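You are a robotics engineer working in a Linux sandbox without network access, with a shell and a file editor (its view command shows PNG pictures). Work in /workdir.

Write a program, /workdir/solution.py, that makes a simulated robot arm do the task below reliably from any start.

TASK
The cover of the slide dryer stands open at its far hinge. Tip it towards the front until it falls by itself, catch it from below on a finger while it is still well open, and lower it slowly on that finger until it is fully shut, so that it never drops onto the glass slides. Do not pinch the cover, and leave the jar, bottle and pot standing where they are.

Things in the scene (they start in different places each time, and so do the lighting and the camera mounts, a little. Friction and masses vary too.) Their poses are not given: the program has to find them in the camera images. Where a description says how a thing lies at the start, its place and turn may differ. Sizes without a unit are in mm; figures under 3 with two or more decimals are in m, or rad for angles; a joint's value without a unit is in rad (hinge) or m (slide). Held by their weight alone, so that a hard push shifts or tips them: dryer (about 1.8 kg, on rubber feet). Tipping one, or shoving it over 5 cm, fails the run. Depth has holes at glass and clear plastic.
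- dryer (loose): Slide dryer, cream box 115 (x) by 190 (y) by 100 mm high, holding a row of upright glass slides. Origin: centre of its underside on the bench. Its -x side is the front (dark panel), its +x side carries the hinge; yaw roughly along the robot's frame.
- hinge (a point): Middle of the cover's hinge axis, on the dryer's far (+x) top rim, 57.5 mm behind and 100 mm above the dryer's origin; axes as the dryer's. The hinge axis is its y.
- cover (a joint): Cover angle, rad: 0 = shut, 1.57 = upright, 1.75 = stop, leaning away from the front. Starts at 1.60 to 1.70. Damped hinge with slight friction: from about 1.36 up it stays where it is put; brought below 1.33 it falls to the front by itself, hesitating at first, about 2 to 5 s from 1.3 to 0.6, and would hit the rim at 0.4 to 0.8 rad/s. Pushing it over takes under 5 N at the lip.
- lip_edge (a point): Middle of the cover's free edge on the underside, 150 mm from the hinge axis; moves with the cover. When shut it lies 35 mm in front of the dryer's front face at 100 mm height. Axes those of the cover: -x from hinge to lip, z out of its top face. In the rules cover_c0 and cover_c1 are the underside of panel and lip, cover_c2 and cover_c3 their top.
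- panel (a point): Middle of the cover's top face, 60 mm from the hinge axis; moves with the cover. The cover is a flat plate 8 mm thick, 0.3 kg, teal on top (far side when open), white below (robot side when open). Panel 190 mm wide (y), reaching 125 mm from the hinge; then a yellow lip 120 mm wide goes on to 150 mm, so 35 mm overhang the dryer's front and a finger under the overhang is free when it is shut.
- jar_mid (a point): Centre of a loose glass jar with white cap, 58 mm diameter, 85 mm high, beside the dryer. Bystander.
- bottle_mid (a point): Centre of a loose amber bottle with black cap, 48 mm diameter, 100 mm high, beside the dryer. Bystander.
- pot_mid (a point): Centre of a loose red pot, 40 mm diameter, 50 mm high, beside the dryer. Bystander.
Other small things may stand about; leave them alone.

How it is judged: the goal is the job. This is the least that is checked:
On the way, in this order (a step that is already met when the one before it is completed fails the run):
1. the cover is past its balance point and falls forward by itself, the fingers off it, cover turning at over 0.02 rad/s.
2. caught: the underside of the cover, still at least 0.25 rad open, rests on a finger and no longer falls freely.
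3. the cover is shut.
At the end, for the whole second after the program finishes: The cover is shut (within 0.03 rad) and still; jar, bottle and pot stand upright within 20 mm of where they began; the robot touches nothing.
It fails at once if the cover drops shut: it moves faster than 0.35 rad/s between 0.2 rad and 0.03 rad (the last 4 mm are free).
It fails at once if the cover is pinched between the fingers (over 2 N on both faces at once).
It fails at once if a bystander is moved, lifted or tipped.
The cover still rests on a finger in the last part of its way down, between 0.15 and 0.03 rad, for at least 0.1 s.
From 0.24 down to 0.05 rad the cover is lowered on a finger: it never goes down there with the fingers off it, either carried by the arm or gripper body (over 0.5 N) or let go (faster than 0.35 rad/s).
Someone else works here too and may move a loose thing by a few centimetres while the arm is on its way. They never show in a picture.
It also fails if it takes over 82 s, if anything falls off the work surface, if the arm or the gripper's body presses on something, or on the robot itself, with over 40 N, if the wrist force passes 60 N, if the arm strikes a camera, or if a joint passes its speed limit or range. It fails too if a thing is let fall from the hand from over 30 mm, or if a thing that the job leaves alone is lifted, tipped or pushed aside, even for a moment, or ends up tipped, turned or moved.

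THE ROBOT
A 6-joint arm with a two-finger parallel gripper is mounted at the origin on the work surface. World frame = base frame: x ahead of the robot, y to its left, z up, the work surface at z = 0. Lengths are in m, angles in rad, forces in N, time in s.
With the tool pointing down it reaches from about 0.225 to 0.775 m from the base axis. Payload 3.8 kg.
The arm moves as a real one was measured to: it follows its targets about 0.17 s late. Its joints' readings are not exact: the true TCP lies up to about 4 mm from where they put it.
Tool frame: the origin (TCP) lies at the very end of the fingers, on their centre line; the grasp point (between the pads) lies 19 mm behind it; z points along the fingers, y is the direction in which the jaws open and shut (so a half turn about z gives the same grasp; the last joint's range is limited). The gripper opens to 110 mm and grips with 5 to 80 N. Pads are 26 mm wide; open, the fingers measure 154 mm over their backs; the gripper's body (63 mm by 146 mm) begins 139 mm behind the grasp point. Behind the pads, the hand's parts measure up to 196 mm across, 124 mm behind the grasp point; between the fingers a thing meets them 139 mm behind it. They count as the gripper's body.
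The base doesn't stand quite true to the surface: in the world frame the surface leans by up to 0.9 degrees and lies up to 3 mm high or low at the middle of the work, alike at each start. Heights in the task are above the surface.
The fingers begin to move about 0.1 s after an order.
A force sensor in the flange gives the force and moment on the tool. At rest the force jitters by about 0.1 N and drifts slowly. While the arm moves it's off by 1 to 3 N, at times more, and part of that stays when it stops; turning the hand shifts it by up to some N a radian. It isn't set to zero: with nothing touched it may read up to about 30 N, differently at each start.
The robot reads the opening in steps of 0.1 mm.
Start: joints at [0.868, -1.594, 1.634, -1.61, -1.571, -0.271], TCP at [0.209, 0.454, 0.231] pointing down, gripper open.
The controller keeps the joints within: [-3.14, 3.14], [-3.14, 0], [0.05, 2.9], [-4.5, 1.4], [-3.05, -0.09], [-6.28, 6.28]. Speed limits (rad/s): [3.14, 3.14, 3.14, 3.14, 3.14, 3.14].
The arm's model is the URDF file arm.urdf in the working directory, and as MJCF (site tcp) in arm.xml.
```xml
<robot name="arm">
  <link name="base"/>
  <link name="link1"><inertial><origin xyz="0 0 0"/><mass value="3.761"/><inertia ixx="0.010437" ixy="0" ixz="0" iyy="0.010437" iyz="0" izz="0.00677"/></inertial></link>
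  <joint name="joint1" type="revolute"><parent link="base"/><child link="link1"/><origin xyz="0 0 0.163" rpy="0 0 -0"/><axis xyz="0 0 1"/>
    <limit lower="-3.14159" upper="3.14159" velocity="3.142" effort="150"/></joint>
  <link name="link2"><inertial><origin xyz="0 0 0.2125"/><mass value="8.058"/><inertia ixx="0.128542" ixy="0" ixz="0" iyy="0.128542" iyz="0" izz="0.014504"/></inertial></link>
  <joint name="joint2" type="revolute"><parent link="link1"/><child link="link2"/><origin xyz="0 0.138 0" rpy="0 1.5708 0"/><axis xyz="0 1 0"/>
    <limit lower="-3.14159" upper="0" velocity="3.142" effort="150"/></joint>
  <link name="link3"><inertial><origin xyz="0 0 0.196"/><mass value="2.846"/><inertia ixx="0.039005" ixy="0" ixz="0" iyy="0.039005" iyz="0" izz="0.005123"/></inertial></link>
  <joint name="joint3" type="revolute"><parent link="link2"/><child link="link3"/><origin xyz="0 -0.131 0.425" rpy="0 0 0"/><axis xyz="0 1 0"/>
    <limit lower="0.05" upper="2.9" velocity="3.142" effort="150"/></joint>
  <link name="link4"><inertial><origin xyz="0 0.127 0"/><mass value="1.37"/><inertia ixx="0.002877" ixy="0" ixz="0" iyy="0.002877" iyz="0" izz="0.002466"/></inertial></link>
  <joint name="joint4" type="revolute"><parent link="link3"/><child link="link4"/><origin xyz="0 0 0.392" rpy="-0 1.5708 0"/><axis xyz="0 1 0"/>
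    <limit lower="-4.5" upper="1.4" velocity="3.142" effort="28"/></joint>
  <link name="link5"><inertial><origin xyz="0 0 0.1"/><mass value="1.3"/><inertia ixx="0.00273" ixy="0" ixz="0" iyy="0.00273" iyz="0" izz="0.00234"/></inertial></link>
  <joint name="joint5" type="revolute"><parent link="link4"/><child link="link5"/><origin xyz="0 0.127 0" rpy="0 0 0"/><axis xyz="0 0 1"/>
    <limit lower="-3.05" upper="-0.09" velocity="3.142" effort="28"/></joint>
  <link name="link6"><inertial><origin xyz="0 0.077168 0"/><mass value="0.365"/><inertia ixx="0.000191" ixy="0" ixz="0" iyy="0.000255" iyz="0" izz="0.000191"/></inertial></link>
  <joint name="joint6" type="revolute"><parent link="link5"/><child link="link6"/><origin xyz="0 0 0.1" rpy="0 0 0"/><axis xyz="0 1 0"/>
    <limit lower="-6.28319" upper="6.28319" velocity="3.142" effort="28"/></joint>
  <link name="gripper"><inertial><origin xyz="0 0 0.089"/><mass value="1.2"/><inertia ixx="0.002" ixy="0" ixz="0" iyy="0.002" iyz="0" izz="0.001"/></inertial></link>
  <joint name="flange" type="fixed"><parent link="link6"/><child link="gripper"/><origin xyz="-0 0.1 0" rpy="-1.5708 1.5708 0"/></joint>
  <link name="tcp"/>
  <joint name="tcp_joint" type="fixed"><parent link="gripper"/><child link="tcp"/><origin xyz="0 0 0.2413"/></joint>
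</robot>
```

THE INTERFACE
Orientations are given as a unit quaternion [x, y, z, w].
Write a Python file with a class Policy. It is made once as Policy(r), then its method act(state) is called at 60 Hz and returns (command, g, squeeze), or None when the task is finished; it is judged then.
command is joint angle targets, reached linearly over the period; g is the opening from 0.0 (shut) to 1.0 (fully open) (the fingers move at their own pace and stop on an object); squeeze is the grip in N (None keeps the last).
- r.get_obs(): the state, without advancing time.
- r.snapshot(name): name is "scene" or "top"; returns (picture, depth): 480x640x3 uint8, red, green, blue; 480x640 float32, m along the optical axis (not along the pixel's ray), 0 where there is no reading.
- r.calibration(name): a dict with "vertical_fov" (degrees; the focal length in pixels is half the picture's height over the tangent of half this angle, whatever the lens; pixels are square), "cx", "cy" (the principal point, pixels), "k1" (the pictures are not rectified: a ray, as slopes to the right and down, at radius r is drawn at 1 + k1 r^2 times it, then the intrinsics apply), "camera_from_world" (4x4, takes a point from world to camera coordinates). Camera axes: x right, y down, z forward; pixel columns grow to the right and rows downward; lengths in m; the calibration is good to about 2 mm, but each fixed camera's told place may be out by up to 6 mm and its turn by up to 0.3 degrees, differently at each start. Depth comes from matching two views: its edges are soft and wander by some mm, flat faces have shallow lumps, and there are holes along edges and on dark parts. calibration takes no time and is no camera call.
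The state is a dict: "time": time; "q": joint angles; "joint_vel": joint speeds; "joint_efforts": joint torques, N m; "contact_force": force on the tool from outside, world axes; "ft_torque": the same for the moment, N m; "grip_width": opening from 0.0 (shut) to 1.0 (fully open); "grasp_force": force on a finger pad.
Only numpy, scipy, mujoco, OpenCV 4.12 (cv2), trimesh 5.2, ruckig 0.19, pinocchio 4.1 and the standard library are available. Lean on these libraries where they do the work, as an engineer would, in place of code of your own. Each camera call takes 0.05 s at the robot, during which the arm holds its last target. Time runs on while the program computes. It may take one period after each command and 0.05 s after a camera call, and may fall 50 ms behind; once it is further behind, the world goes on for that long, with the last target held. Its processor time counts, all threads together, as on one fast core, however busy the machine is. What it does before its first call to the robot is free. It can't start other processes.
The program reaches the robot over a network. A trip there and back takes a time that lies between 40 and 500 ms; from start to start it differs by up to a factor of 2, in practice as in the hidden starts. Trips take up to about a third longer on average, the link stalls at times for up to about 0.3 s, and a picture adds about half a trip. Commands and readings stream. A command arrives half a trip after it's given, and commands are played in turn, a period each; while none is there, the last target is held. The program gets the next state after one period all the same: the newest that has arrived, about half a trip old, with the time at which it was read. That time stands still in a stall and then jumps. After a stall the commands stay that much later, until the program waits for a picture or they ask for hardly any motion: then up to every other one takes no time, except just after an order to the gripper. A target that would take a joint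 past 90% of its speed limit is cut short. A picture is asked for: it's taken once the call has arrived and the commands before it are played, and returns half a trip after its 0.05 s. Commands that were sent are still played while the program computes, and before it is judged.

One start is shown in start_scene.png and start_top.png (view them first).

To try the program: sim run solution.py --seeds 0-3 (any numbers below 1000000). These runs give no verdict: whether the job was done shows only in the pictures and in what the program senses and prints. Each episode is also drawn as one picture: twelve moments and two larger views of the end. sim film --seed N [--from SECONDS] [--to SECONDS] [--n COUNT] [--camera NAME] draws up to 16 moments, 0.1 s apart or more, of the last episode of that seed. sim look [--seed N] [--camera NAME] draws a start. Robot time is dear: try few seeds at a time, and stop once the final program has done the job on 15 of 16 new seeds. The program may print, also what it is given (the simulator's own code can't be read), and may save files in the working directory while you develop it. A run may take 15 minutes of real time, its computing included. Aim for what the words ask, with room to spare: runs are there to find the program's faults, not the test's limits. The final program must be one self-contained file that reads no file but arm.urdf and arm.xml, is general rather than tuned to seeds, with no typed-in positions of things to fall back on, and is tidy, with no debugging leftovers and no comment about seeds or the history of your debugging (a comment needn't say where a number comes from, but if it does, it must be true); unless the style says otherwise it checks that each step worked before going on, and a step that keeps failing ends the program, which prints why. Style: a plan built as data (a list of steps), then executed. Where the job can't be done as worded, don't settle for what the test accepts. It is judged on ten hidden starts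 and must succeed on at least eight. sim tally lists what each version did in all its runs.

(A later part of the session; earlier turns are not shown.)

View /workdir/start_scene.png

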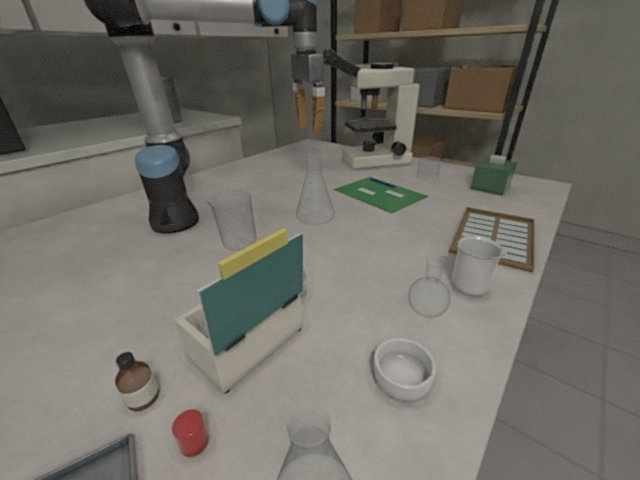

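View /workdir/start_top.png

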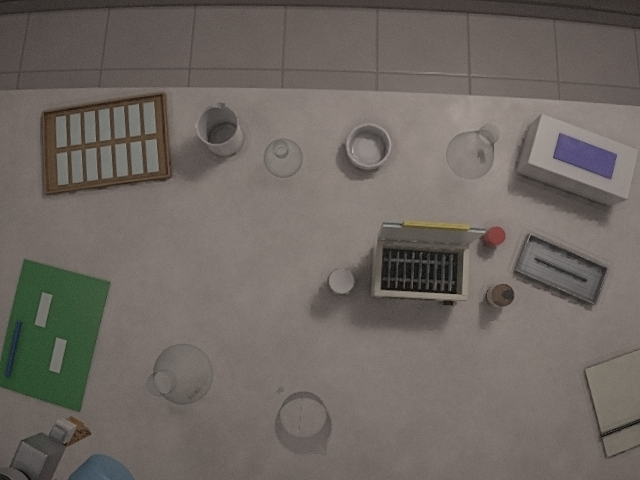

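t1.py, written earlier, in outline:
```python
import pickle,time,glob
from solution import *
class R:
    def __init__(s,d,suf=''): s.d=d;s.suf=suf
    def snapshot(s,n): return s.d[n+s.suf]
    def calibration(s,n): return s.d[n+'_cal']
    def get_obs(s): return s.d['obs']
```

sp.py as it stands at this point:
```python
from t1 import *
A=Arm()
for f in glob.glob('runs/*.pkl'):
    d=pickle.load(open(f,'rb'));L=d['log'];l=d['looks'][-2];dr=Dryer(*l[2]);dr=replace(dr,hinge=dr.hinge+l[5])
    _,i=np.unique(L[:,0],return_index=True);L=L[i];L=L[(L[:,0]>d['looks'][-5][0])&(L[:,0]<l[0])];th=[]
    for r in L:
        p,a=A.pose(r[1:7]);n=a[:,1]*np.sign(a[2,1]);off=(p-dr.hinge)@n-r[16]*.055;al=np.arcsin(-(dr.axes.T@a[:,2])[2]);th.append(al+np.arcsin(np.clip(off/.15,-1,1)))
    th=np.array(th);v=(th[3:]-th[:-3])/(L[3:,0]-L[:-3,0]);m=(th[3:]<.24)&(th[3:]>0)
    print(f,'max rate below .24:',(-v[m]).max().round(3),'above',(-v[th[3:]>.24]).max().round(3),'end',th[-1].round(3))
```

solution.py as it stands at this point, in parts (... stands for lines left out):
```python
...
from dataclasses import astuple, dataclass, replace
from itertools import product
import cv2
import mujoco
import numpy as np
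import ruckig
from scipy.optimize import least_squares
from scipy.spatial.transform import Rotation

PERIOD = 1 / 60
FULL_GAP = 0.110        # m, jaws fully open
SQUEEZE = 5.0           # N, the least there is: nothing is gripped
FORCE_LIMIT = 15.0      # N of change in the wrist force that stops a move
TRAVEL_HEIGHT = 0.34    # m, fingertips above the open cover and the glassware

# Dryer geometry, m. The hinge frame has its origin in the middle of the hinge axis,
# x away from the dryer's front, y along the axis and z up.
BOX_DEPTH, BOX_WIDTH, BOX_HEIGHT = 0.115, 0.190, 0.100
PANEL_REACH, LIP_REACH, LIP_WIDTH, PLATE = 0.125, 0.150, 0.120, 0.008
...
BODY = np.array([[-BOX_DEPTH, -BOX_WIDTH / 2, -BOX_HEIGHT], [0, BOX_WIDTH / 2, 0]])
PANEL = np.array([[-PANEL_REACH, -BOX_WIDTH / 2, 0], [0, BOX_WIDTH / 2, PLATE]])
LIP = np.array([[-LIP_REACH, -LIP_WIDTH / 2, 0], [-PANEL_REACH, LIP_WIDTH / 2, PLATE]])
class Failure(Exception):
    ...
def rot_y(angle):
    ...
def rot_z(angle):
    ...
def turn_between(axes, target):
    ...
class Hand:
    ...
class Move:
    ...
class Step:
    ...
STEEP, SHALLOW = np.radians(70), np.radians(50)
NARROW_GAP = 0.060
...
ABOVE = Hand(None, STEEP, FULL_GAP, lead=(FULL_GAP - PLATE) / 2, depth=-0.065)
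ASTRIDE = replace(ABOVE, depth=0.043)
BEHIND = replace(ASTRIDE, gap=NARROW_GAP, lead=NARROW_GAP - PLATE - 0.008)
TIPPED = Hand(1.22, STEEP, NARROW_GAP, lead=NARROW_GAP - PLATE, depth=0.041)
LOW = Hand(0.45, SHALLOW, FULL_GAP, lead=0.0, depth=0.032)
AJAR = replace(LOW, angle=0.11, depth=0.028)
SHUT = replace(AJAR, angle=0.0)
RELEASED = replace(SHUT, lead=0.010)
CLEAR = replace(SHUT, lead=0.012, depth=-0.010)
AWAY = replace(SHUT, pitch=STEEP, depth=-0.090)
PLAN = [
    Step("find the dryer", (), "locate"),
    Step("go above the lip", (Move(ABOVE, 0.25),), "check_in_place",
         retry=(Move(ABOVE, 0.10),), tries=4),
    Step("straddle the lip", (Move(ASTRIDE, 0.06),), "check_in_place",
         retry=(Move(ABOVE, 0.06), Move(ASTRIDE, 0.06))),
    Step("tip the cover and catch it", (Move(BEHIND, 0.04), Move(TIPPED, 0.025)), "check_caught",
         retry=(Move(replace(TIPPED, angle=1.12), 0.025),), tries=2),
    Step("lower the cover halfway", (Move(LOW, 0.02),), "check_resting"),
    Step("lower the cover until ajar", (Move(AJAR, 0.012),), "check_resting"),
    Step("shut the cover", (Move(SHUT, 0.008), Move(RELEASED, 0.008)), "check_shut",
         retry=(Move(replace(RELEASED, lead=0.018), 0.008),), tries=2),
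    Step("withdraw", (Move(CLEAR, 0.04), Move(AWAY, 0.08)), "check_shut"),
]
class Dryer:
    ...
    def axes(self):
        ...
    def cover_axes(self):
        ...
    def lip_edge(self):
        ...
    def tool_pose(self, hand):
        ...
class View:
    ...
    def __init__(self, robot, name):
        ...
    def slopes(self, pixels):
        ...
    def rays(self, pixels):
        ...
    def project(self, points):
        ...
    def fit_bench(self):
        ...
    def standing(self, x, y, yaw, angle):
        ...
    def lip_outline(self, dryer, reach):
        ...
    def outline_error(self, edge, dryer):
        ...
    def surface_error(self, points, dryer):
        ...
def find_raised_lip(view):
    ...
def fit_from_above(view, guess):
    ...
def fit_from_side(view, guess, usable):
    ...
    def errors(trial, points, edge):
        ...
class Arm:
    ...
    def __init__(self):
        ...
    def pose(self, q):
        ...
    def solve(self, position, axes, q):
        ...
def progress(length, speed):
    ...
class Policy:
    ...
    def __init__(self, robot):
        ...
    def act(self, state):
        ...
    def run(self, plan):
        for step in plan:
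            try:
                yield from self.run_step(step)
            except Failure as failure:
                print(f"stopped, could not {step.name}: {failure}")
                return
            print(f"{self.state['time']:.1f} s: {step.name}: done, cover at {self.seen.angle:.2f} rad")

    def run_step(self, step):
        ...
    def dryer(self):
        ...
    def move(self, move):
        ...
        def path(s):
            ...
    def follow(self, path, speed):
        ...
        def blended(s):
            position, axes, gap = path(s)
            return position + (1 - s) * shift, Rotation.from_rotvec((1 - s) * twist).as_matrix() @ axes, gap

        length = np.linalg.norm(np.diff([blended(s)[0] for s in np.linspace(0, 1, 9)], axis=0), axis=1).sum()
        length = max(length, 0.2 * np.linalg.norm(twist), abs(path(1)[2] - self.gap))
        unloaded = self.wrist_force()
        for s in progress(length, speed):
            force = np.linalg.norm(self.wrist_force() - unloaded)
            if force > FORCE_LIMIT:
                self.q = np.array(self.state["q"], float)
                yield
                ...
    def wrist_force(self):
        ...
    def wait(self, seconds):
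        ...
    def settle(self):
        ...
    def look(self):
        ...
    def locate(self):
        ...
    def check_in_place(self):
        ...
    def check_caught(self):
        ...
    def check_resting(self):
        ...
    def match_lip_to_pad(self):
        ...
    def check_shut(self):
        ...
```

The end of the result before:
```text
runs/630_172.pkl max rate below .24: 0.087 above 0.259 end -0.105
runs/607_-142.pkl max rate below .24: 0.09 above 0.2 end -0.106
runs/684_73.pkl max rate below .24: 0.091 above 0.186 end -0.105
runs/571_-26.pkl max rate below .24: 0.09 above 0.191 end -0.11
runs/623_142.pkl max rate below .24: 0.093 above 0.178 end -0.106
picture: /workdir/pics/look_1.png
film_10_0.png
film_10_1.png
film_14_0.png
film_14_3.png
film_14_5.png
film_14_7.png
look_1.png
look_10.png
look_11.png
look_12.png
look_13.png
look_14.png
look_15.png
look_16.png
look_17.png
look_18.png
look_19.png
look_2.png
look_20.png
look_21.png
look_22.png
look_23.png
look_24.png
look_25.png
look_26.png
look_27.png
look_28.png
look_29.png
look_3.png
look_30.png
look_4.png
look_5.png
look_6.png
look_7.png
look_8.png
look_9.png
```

```bash
cd /workdir; python - <<'E'
import cv2,numpy as np
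I=[cv2.imread(f'pics/look_{i}.png') for i in range(1,31)];print(I[0].shape)
I=[cv2.resize(cv2.resize(i,(640,480))[170:480,120:540],(320,236)) for i in I]
cv2.imwrite('z.png',np.vstack([np.hstack(I[i:i+6]) for i in range(0,30,6)]))
E
```

View /workdir/z.png

```text
(480, 640, 3)
```

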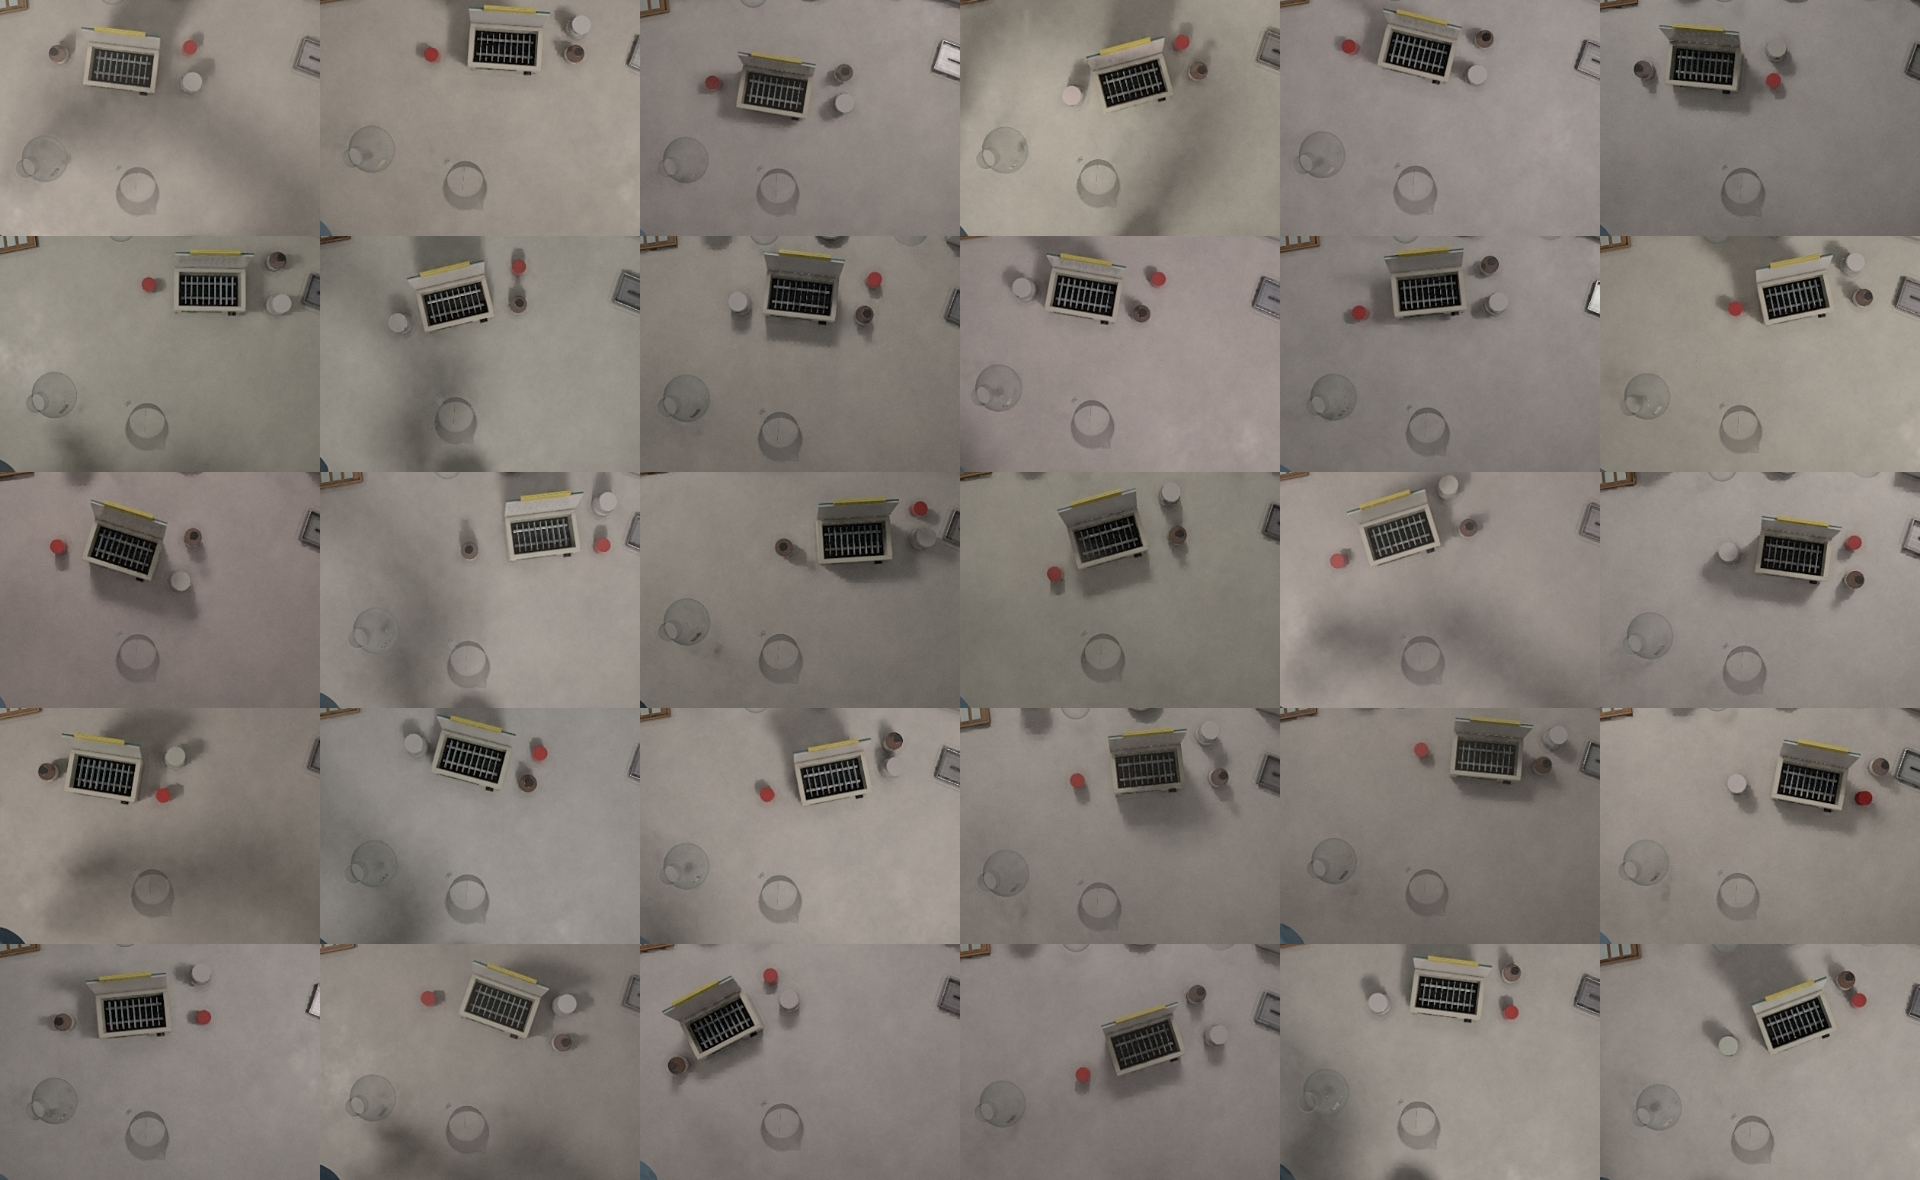

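```bash
cd /workdir; python - <<'E'
s=open('solution.py').read()
s=s.replace("FORCE_LIMIT = 15.0","FORCE_LIMIT = 20.0")
s=s.replace('''print(f"{self.state['time']:.1f} s: {step.name}: done''','''print(f"{step.name}: done''')
s=s.replace('''            if force > FORCE_LIMIT:
                self.q =''','''            if force > FORCE_LIMIT:
                # Fall back to where the contact was felt, so as not to keep pressing.
                self.q =''')
open('solution.py','w').write(s)
E
sim run solution.py --seeds 100-107
```

```text
seed 100: ran (36.03 s, 0.54 s of it while the program computed)
  peaks (forces smoothed over 0.04 s; joint_speed as a share of its limit): {'wrist_N': 1.96, 'joint_speed': 0.3}
  printed:
    find the dryer: done, cover at 1.66 rad
    go above the lip: done, cover at 1.66 rad
    straddle the lip: done, cover at 1.65 rad
    tip the cover and catch it: done, cover at 0.90 rad
    lower the cover halfway: done, cover at 0.45 rad
    lower the cover until ajar: done, cover at 0.10 rad
    shut the cover: done, cover at 0.00 rad
    withdraw: done, cover at -0.00 rad
seed 101: ran (37.35 s, 0.52 s of it while the program computed)
  peaks (forces smoothed over 0.04 s; joint_speed as a share of its limit): {'wrist_N': 1.78, 'joint_speed': 0.27}
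  printed:
    find the dryer: done, cover at 1.63 rad
    go above the lip: done, cover at 1.63 rad
    straddle the lip: done, cover at 1.63 rad
    tip the cover and catch it: done, cover at 0.89 rad
    lower the cover halfway: done, cover at 0.45 rad
    lower the cover until ajar: done, cover at 0.10 rad
    shut the cover: done, cover at 0.02 rad
    withdraw: done, cover at 0.01 rad
seed 102: ran (41.99 s, 0.57 s of it while the program computed)
  peaks (forces smoothed over 0.04 s; joint_speed as a share of its limit): {'wrist_N': 3.13, 'joint_speed': 0.28}
  printed:
    find the dryer: done, cover at 1.67 rad
    go above the lip: the lip has moved by 13 mm; trying again
    go above the lip: done, cover at 1.75 rad
    straddle the lip: done, cover at 1.75 rad
    tip the cover and catch it: done, cover at 0.89 rad
    lower the cover halfway: done, cover at 0.48 rad
    lower the cover until ajar: done, cover at 0.10 rad
    shut the cover: done, cover at 0.02 rad
    withdraw: done, cover at 0.01 rad
seed 103: ran (37.93 s, 0.47 s of it while the program computed)
  peaks (forces smoothed over 0.04 s; joint_speed as a share of its limit): {'wrist_N': 1.31, 'joint_speed': 0.27}
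  printed:
    find the dryer: done, cover at 1.75 rad
    go above the lip: done, cover at 1.75 rad
    straddle the lip: done, cover at 1.75 rad
    tip the cover and catch it: done, cover at 0.87 rad
    lower the cover halfway: done, cover at 0.44 rad
    lower the cover until ajar: done, cover at 0.11 rad
    shut the cover: done, cover at 0.01 rad
    withdraw: done, cover at 0.01 rad
seed 104: ran (36.19 s, 0.53 s of it while the program computed)
  peaks (forces smoothed over 0.04 s; joint_speed as a share of its limit): {'wrist_N': 1.37, 'joint_speed': 0.29}
  printed:
    find the dryer: done, cover at 1.63 rad
    go above the lip: done, cover at 1.62 rad
    straddle the lip: done, cover at 1.63 rad
    tip the cover and catch it: done, cover at 0.85 rad
    lower the cover halfway: done, cover at 0.45 rad
    lower the cover until ajar: done, cover at 0.11 rad
    shut the cover: done, cover at 0.02 rad
    withdraw: done, cover at 0.01 rad
seed 105: ran (36.58 s, 0.59 s of it while the program computed)
  peaks (forces smoothed over 0.04 s; joint_speed as a share of its limit): {'wrist_N': 2.16, 'joint_speed': 0.29}
  printed:
    find the dryer: done, cover at 1.65 rad
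    go above the lip: done, cover at 1.65 rad
    straddle the lip: done, cover at 1.64 rad
    tip the cover and catch it: done, cover at 0.91 rad
    lower the cover halfway: done, cover at 0.46 rad
    lower the cover until ajar: done, cover at 0.10 rad
    shut the cover: done, cover at 0.00 rad
    withdraw: done, cover at 0.00 rad
seed 106: ran (39.43 s, 0.6 s of it while the program computed)
  peaks (forces smoothed over 0.04 s; joint_speed as a share of its limit): {'wrist_N': 1.96, 'joint_speed': 0.26}
  printed:
    find the dryer: done, cover at 1.64 rad
    go above the lip: done, cover at 1.64 rad
    straddle the lip: done, cover at 1.64 rad
    tip the cover and catch it: done, cover at 0.88 rad
    lower the cover halfway: done, cover at 0.45 rad
    lower the cover until ajar: done, cover at 0.11 rad
    shut the cover: done, cover at 0.01 rad
    withdraw: done, cover at 0.01 rad
seed 107: ran (38.33 s, 0.65 s of it while the program computed)
  peaks (forces smoothed over 0.04 s; joint_speed as a share of its limit): {'wrist_N': 1.7, 'joint_speed': 0.25}
  printed:
    find the dryer: done, cover at 1.63 rad
    go above the lip: done, cover at 1.63 rad
    straddle the lip: done, cover at 1.63 rad
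    tip the cover and catch it: done, cover at 0.89 rad
    lower the cover halfway: done, cover at 0.44 rad
    lower the cover until ajar: done, cover at 0.11 rad
    shut the cover: done, cover at 0.02 rad
    withdraw: done, cover at 0.01 rad
seed 100 drawn, picture: /workdir/pics/film_22_100.png
seed 101 drawn, picture: /workdir/pics/film_22_101.png
seed 102 drawn, picture: /workdir/pics/film_22_102.png
seed 103 drawn, picture: /workdir/pics/film_22_103.png
seed 104 drawn, picture: /workdir/pics/film_22_104.png
seed 105 drawn, picture: /workdir/pics/film_22_105.png
seed 106 drawn, picture: /workdir/pics/film_22_106.png
seed 107 drawn, picture: /workdir/pics/film_22_107.png
8 run
```

View /workdir/pics/film_22_102.png

```bash
cd /workdir; sim run solution.py --seeds 108-115 | grep -v drawn
```

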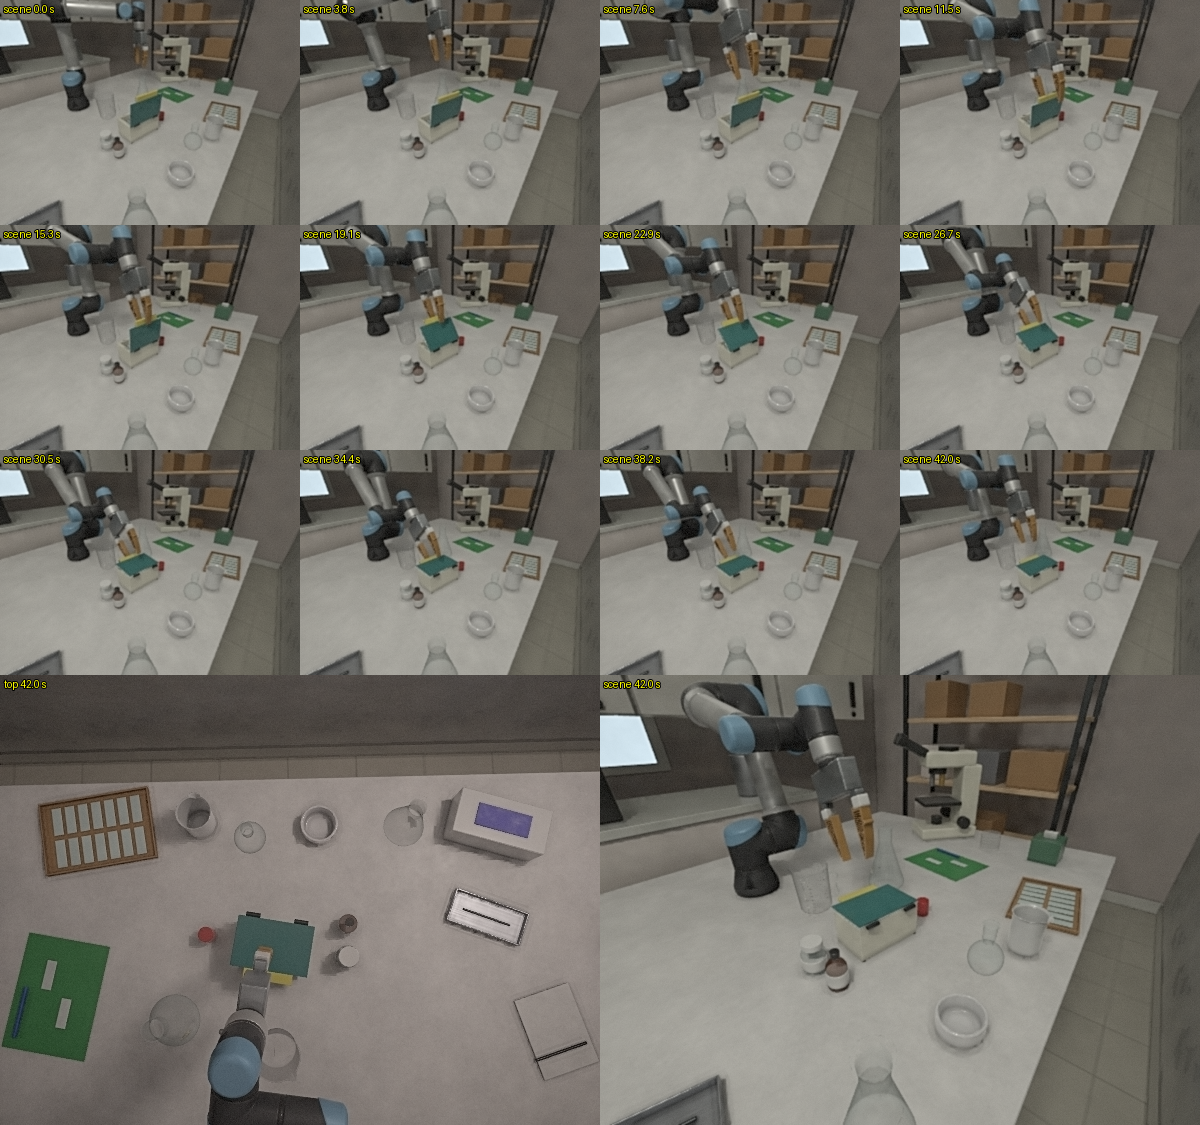

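```text
seed 108: ran (37.98 s, 0.53 s of it while the program computed)
  peaks (forces smoothed over 0.04 s; joint_speed as a share of its limit): {'wrist_N': 2.47, 'joint_speed': 0.29}
  printed:
    find the dryer: done, cover at 1.72 rad
    go above the lip: done, cover at 1.75 rad
    straddle the lip: done, cover at 1.75 rad
    tip the cover and catch it: done, cover at 0.87 rad
    lower the cover halfway: done, cover at 0.46 rad
    lower the cover until ajar: done, cover at 0.11 rad
    shut the cover: done, cover at 0.01 rad
    withdraw: done, cover at 0.00 rad
seed 109: ran (36.89 s, 0.6 s of it while the program computed)
  peaks (forces smoothed over 0.04 s; joint_speed as a share of its limit): {'wrist_N': 1.67, 'joint_speed': 0.29}
  printed:
    find the dryer: done, cover at 1.62 rad
    go above the lip: done, cover at 1.61 rad
    straddle the lip: done, cover at 1.62 rad
    tip the cover and catch it: done, cover at 0.88 rad
    lower the cover halfway: done, cover at 0.45 rad
    lower the cover until ajar: done, cover at 0.11 rad
    shut the cover: done, cover at 0.01 rad
    withdraw: done, cover at 0.00 rad
seed 110: ran (37.29 s, 0.53 s of it while the program computed)
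  peaks (forces smoothed over 0.04 s; joint_speed as a share of its limit): {'wrist_N': 2.36, 'joint_speed': 0.28}
  printed:
    find the dryer: done, cover at 1.69 rad
    go above the lip: done, cover at 1.74 rad
    straddle the lip: done, cover at 1.74 rad
    tip the cover and catch it: done, cover at 0.83 rad
    lower the cover halfway: done, cover at 0.44 rad
    lower the cover until ajar: done, cover at 0.11 rad
    shut the cover: done, cover at 0.01 rad
    withdraw: done, cover at 0.01 rad
seed 111: ran (39.13 s, 0.6 s of it while the program computed)
  peaks (forces smoothed over 0.04 s; joint_speed as a share of its limit): {'wrist_N': 2.52, 'joint_speed': 0.25}
  printed:
    find the dryer: done, cover at 1.67 rad
    go above the lip: the lip has moved by 11 mm; trying again
    go above the lip: done, cover at 1.74 rad
    straddle the lip: done, cover at 1.74 rad
    tip the cover and catch it: done, cover at 0.87 rad
    lower the cover halfway: done, cover at 0.45 rad
    lower the cover until ajar: done, cover at 0.11 rad
    shut the cover: done, cover at 0.02 rad
    withdraw: done, cover at 0.01 rad
seed 112: ran (36.95 s, 0.53 s of it while the program computed)
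  peaks (forces smoothed over 0.04 s; joint_speed as a share of its limit): {'wrist_N': 2.56, 'joint_speed': 0.28}
  printed:
    find the dryer: done, cover at 1.75 rad
    go above the lip: done, cover at 1.75 rad
    straddle the lip: done, cover at 1.75 rad
    tip the cover and catch it: done, cover at 0.89 rad
    lower the cover halfway: done, cover at 0.46 rad
    lower the cover until ajar: done, cover at 0.11 rad
    shut the cover: done, cover at 0.01 rad
    withdraw: done, cover at 0.01 rad
seed 113: ran (40.03 s, 0.67 s of it while the program computed)
  peaks (forces smoothed over 0.04 s; joint_speed as a share of its limit): {'wrist_N': 1.22, 'joint_speed': 0.24}
  printed:
    find the dryer: done, cover at 1.68 rad
    go above the lip: done, cover at 1.68 rad
    straddle the lip: done, cover at 1.68 rad
    tip the cover and catch it: done, cover at 0.89 rad
    lower the cover halfway: done, cover at 0.44 rad
    lower the cover until ajar: done, cover at 0.11 rad
    shut the cover: done, cover at 0.01 rad
    withdraw: done, cover at 0.01 rad
seed 114: ran (39.53 s, 0.63 s of it while the program computed)
  peaks (forces smoothed over 0.04 s; joint_speed as a share of its limit): {'wrist_N': 2.73, 'joint_speed': 0.24}
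  printed:
    find the dryer: done, cover at 1.73 rad
    go above the lip: done, cover at 1.74 rad
    straddle the lip: done, cover at 1.74 rad
    tip the cover and catch it: done, cover at 0.88 rad
    lower the cover halfway: done, cover at 0.47 rad
    lower the cover until ajar: done, cover at 0.10 rad
    shut the cover: done, cover at 0.02 rad
    withdraw: done, cover at 0.02 rad
seed 115: ran (38.62 s, 0.52 s of it while the program computed)
  peaks (forces smoothed over 0.04 s; joint_speed as a share of its limit): {'wrist_N': 2.95, 'joint_speed': 0.25}
  printed:
    find the dryer: done, cover at 1.74 rad
    go above the lip: done, cover at 1.74 rad
    straddle the lip: done, cover at 1.74 rad
    tip the cover and catch it: done, cover at 0.88 rad
    lower the cover halfway: done, cover at 0.45 rad
    lower the cover until ajar: done, cover at 0.11 rad
    shut the cover: done, cover at 0.01 rad
    withdraw: done, cover at 0.01 rad
8 run
```

```bash
cd /workdir; python - <<'E'
import cv2,numpy as np,glob
T=[]
for i in range(16):
    a=cv2.imread(f'pics/look_{i+1}.png',0);f=cv2.imread(glob.glob(f'pics/film_*_{100+i}.png')[0],0)
    b=cv2.resize(f[675:1125,:600],(640,480));a=(a*(b.mean()/a.mean())).clip(0,255).astype(np.uint8)
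    im=cv2.convertScaleAbs(np.dstack([b,b,a]),alpha=1.4)[110:480,100:580].copy();cv2.putText(im,str(100+i),(5,20),0,.7,(0,255,255),2);T.append(im)
cv2.imwrite('z.png',np.vstack([np.hstack(T[i:i+4]) for i in range(0,16,4)]))
E
sim tally; python -m pyflakes solution.py 2>/dev/null; sed -n 48,105p solution.py
```

View /workdir/z.png

```text
version 1, probe.py: 8 runs, on seeds 0-7; peak wrist force 0 N, highest fall 0 mm, largest shift of a thing to be left alone 0 mm
version 2, dbg.py: 2 runs, on seeds 0-1; peak wrist force 4 N, highest fall 0 mm, largest shift of a thing to be left alone 0 mm
version 3, dbg.py: 4 runs, on seeds 0,3,5,7; peak wrist force 3 N, highest fall 0 mm, largest shift of a thing to be left alone 0 mm
version 4, solution.py as it stands: 16 runs, on seeds 100-115; peak wrist force 3 N, highest fall 0 mm, largest shift of a thing to be left alone 0 mm


# ------------------------------------------------------------------ the plan

@dataclass(frozen=True)
class Hand:
    """A pose of the hand, relative to the lip's lower edge at a given cover angle."""
    angle: float | None   # rad, that cover angle; None stands for the one last seen
    pitch: float          # rad, of the fingers below the horizontal, pointing at the dryer
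    gap: float            # m, between the pads
    lead: float           # m, from the edge to the near pad; 0 when the lip rests on it
    depth: float          # m, by which the fingertips reach past the edge


@dataclass(frozen=True)
class Move:
    to: Hand
    speed: float          # m/s


@dataclass(frozen=True)
class Step:
    """Moves, then a check. While the check fails, `retry` is run and it is checked again."""
    name: str
    moves: tuple
    check: str
    retry: tuple = ()
    tries: int = 3


STEEP, SHALLOW = np.radians(70), np.radians(50)
NARROW_GAP = 0.060

# The depth shrinks on the way down, so that the pad slides out from under the lip instead of
# wedging in. It ends with the fingertip about midway under the 35 mm overhang.
ABOVE = Hand(None, STEEP, FULL_GAP, lead=(FULL_GAP - PLATE) / 2, depth=-0.065)
ASTRIDE = replace(ABOVE, depth=0.043)
BEHIND = replace(ASTRIDE, gap=NARROW_GAP, lead=NARROW_GAP - PLATE - 0.008)
TIPPED = Hand(1.22, STEEP, NARROW_GAP, lead=NARROW_GAP - PLATE, depth=0.041)
LOW = Hand(0.45, SHALLOW, FULL_GAP, lead=0.0, depth=0.032)
AJAR = replace(LOW, angle=0.11, depth=0.028)
SHUT = replace(AJAR, angle=0.0)
RELEASED = replace(SHUT, lead=0.010)
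CLEAR = replace(SHUT, lead=0.012, depth=-0.010)
AWAY = replace(SHUT, pitch=STEEP, depth=-0.090)

PLAN = [
    Step("find the dryer", (), "locate"),
    Step("go above the lip", (Move(ABOVE, 0.25),), "check_in_place",
         retry=(Move(ABOVE, 0.10),), tries=4),
    Step("straddle the lip", (Move(ASTRIDE, 0.06),), "check_in_place",
         retry=(Move(ABOVE, 0.06), Move(ASTRIDE, 0.06))),
    Step("tip the cover and catch it", (Move(BEHIND, 0.04), Move(TIPPED, 0.025)), "check_caught",
         retry=(Move(replace(TIPPED, angle=1.12), 0.025),), tries=2),
    Step("lower the cover halfway", (Move(LOW, 0.02),), "check_resting"),
    Step("lower the cover until ajar", (Move(AJAR, 0.012),), "check_resting"),
    Step("shut the cover", (Move(SHUT, 0.008), Move(RELEASED, 0.008)), "check_shut",
         retry=(Move(replace(RELEASED, lead=0.018), 0.008),), tries=2),
```

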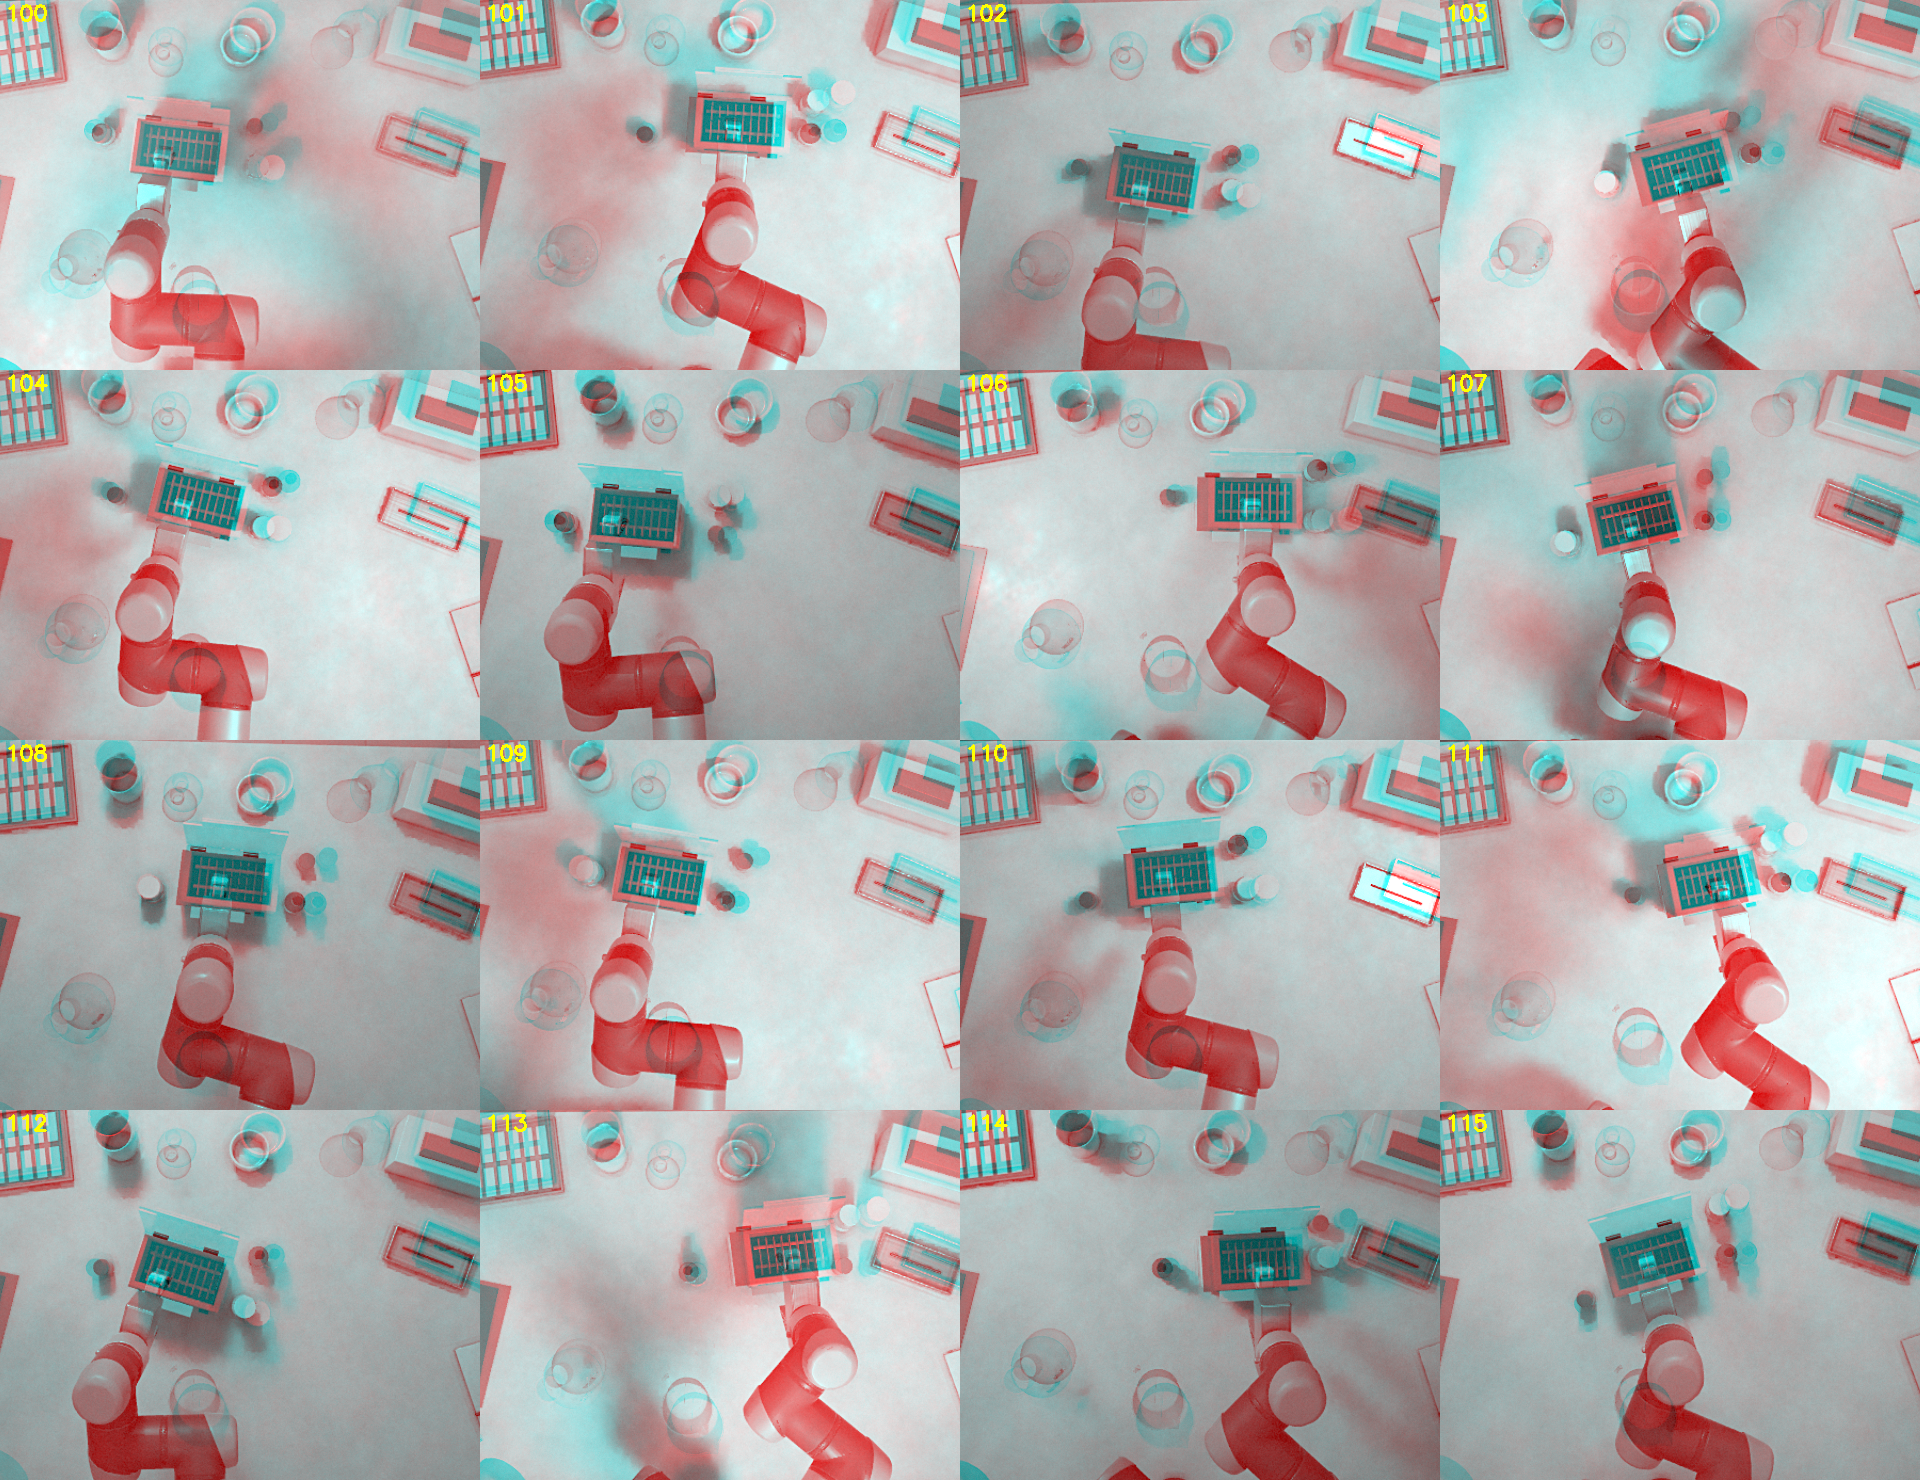

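```bash
cd /workdir; cat > t5.py <<'E'
from t1 import *
rng=np.random.default_rng(1);E=[]
for f in sorted(glob.glob('runs/*.pkl')):
    d=pickle.load(open(f,'rb'))
    for l in d['looks'][:2]:
        sh=d['shots'][l[1]];true=Dryer(*l[2])
        class S:
            snapshot=lambda s,n:sh[1]
            calibration=lambda s,n:sh[2]
            get_obs=lambda s:dict(q=l[3],grip_width=l[4]/.11,time=0)
        e=[]
        for i in range(15):
            p=Policy(S());p.gap=l[4];p.offset=l[5];a=rng.uniform(0,6.28)
            p.seen=replace(true,hinge=true.hinge+rng.uniform(.02,.055)*np.r_[np.cos(a),np.sin(a),0],yaw=true.yaw+rng.uniform(-.15,.15),angle=true.angle-rng.uniform(0,.08))
            try: list(p.look());e.append(np.linalg.norm(p.seen.lip_edge-true.lip_edge)*1e3)
            except Failure as x: e.append(np.inf)
        E+=e;print(f,np.sort(e)[-3:].round(1))
print(len(E),(np.array(E)<3).sum())
E
python t5.py; mkdir -p dev; mv data runs probe.py perc.py dbg*.py t?.py v*.py ov.py pl.py sp.py z.png f.png dep.png *_all.png dev/; rm -rf __pycache__; ls
```

```text
runs/571_-26.pkl [0. 0. 0.]
runs/571_-26.pkl [0. 0. 0.]
runs/607_-142.pkl [0. 0. 0.]
runs/607_-142.pkl [0. 0. 0.]
runs/623_142.pkl [0. 0. 0.]
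runs/623_142.pkl [0. 0. 0.]
runs/630_172.pkl [0. 0. 0.]
runs/630_172.pkl [0.1 0.1 0.1]
runs/684_73.pkl [0.  0.  0.2]
runs/684_73.pkl [0. 0. 0.]
150 150
arm.urdf
arm.xml
dev
pics
solution.py
start_scene.png
start_top.png
```

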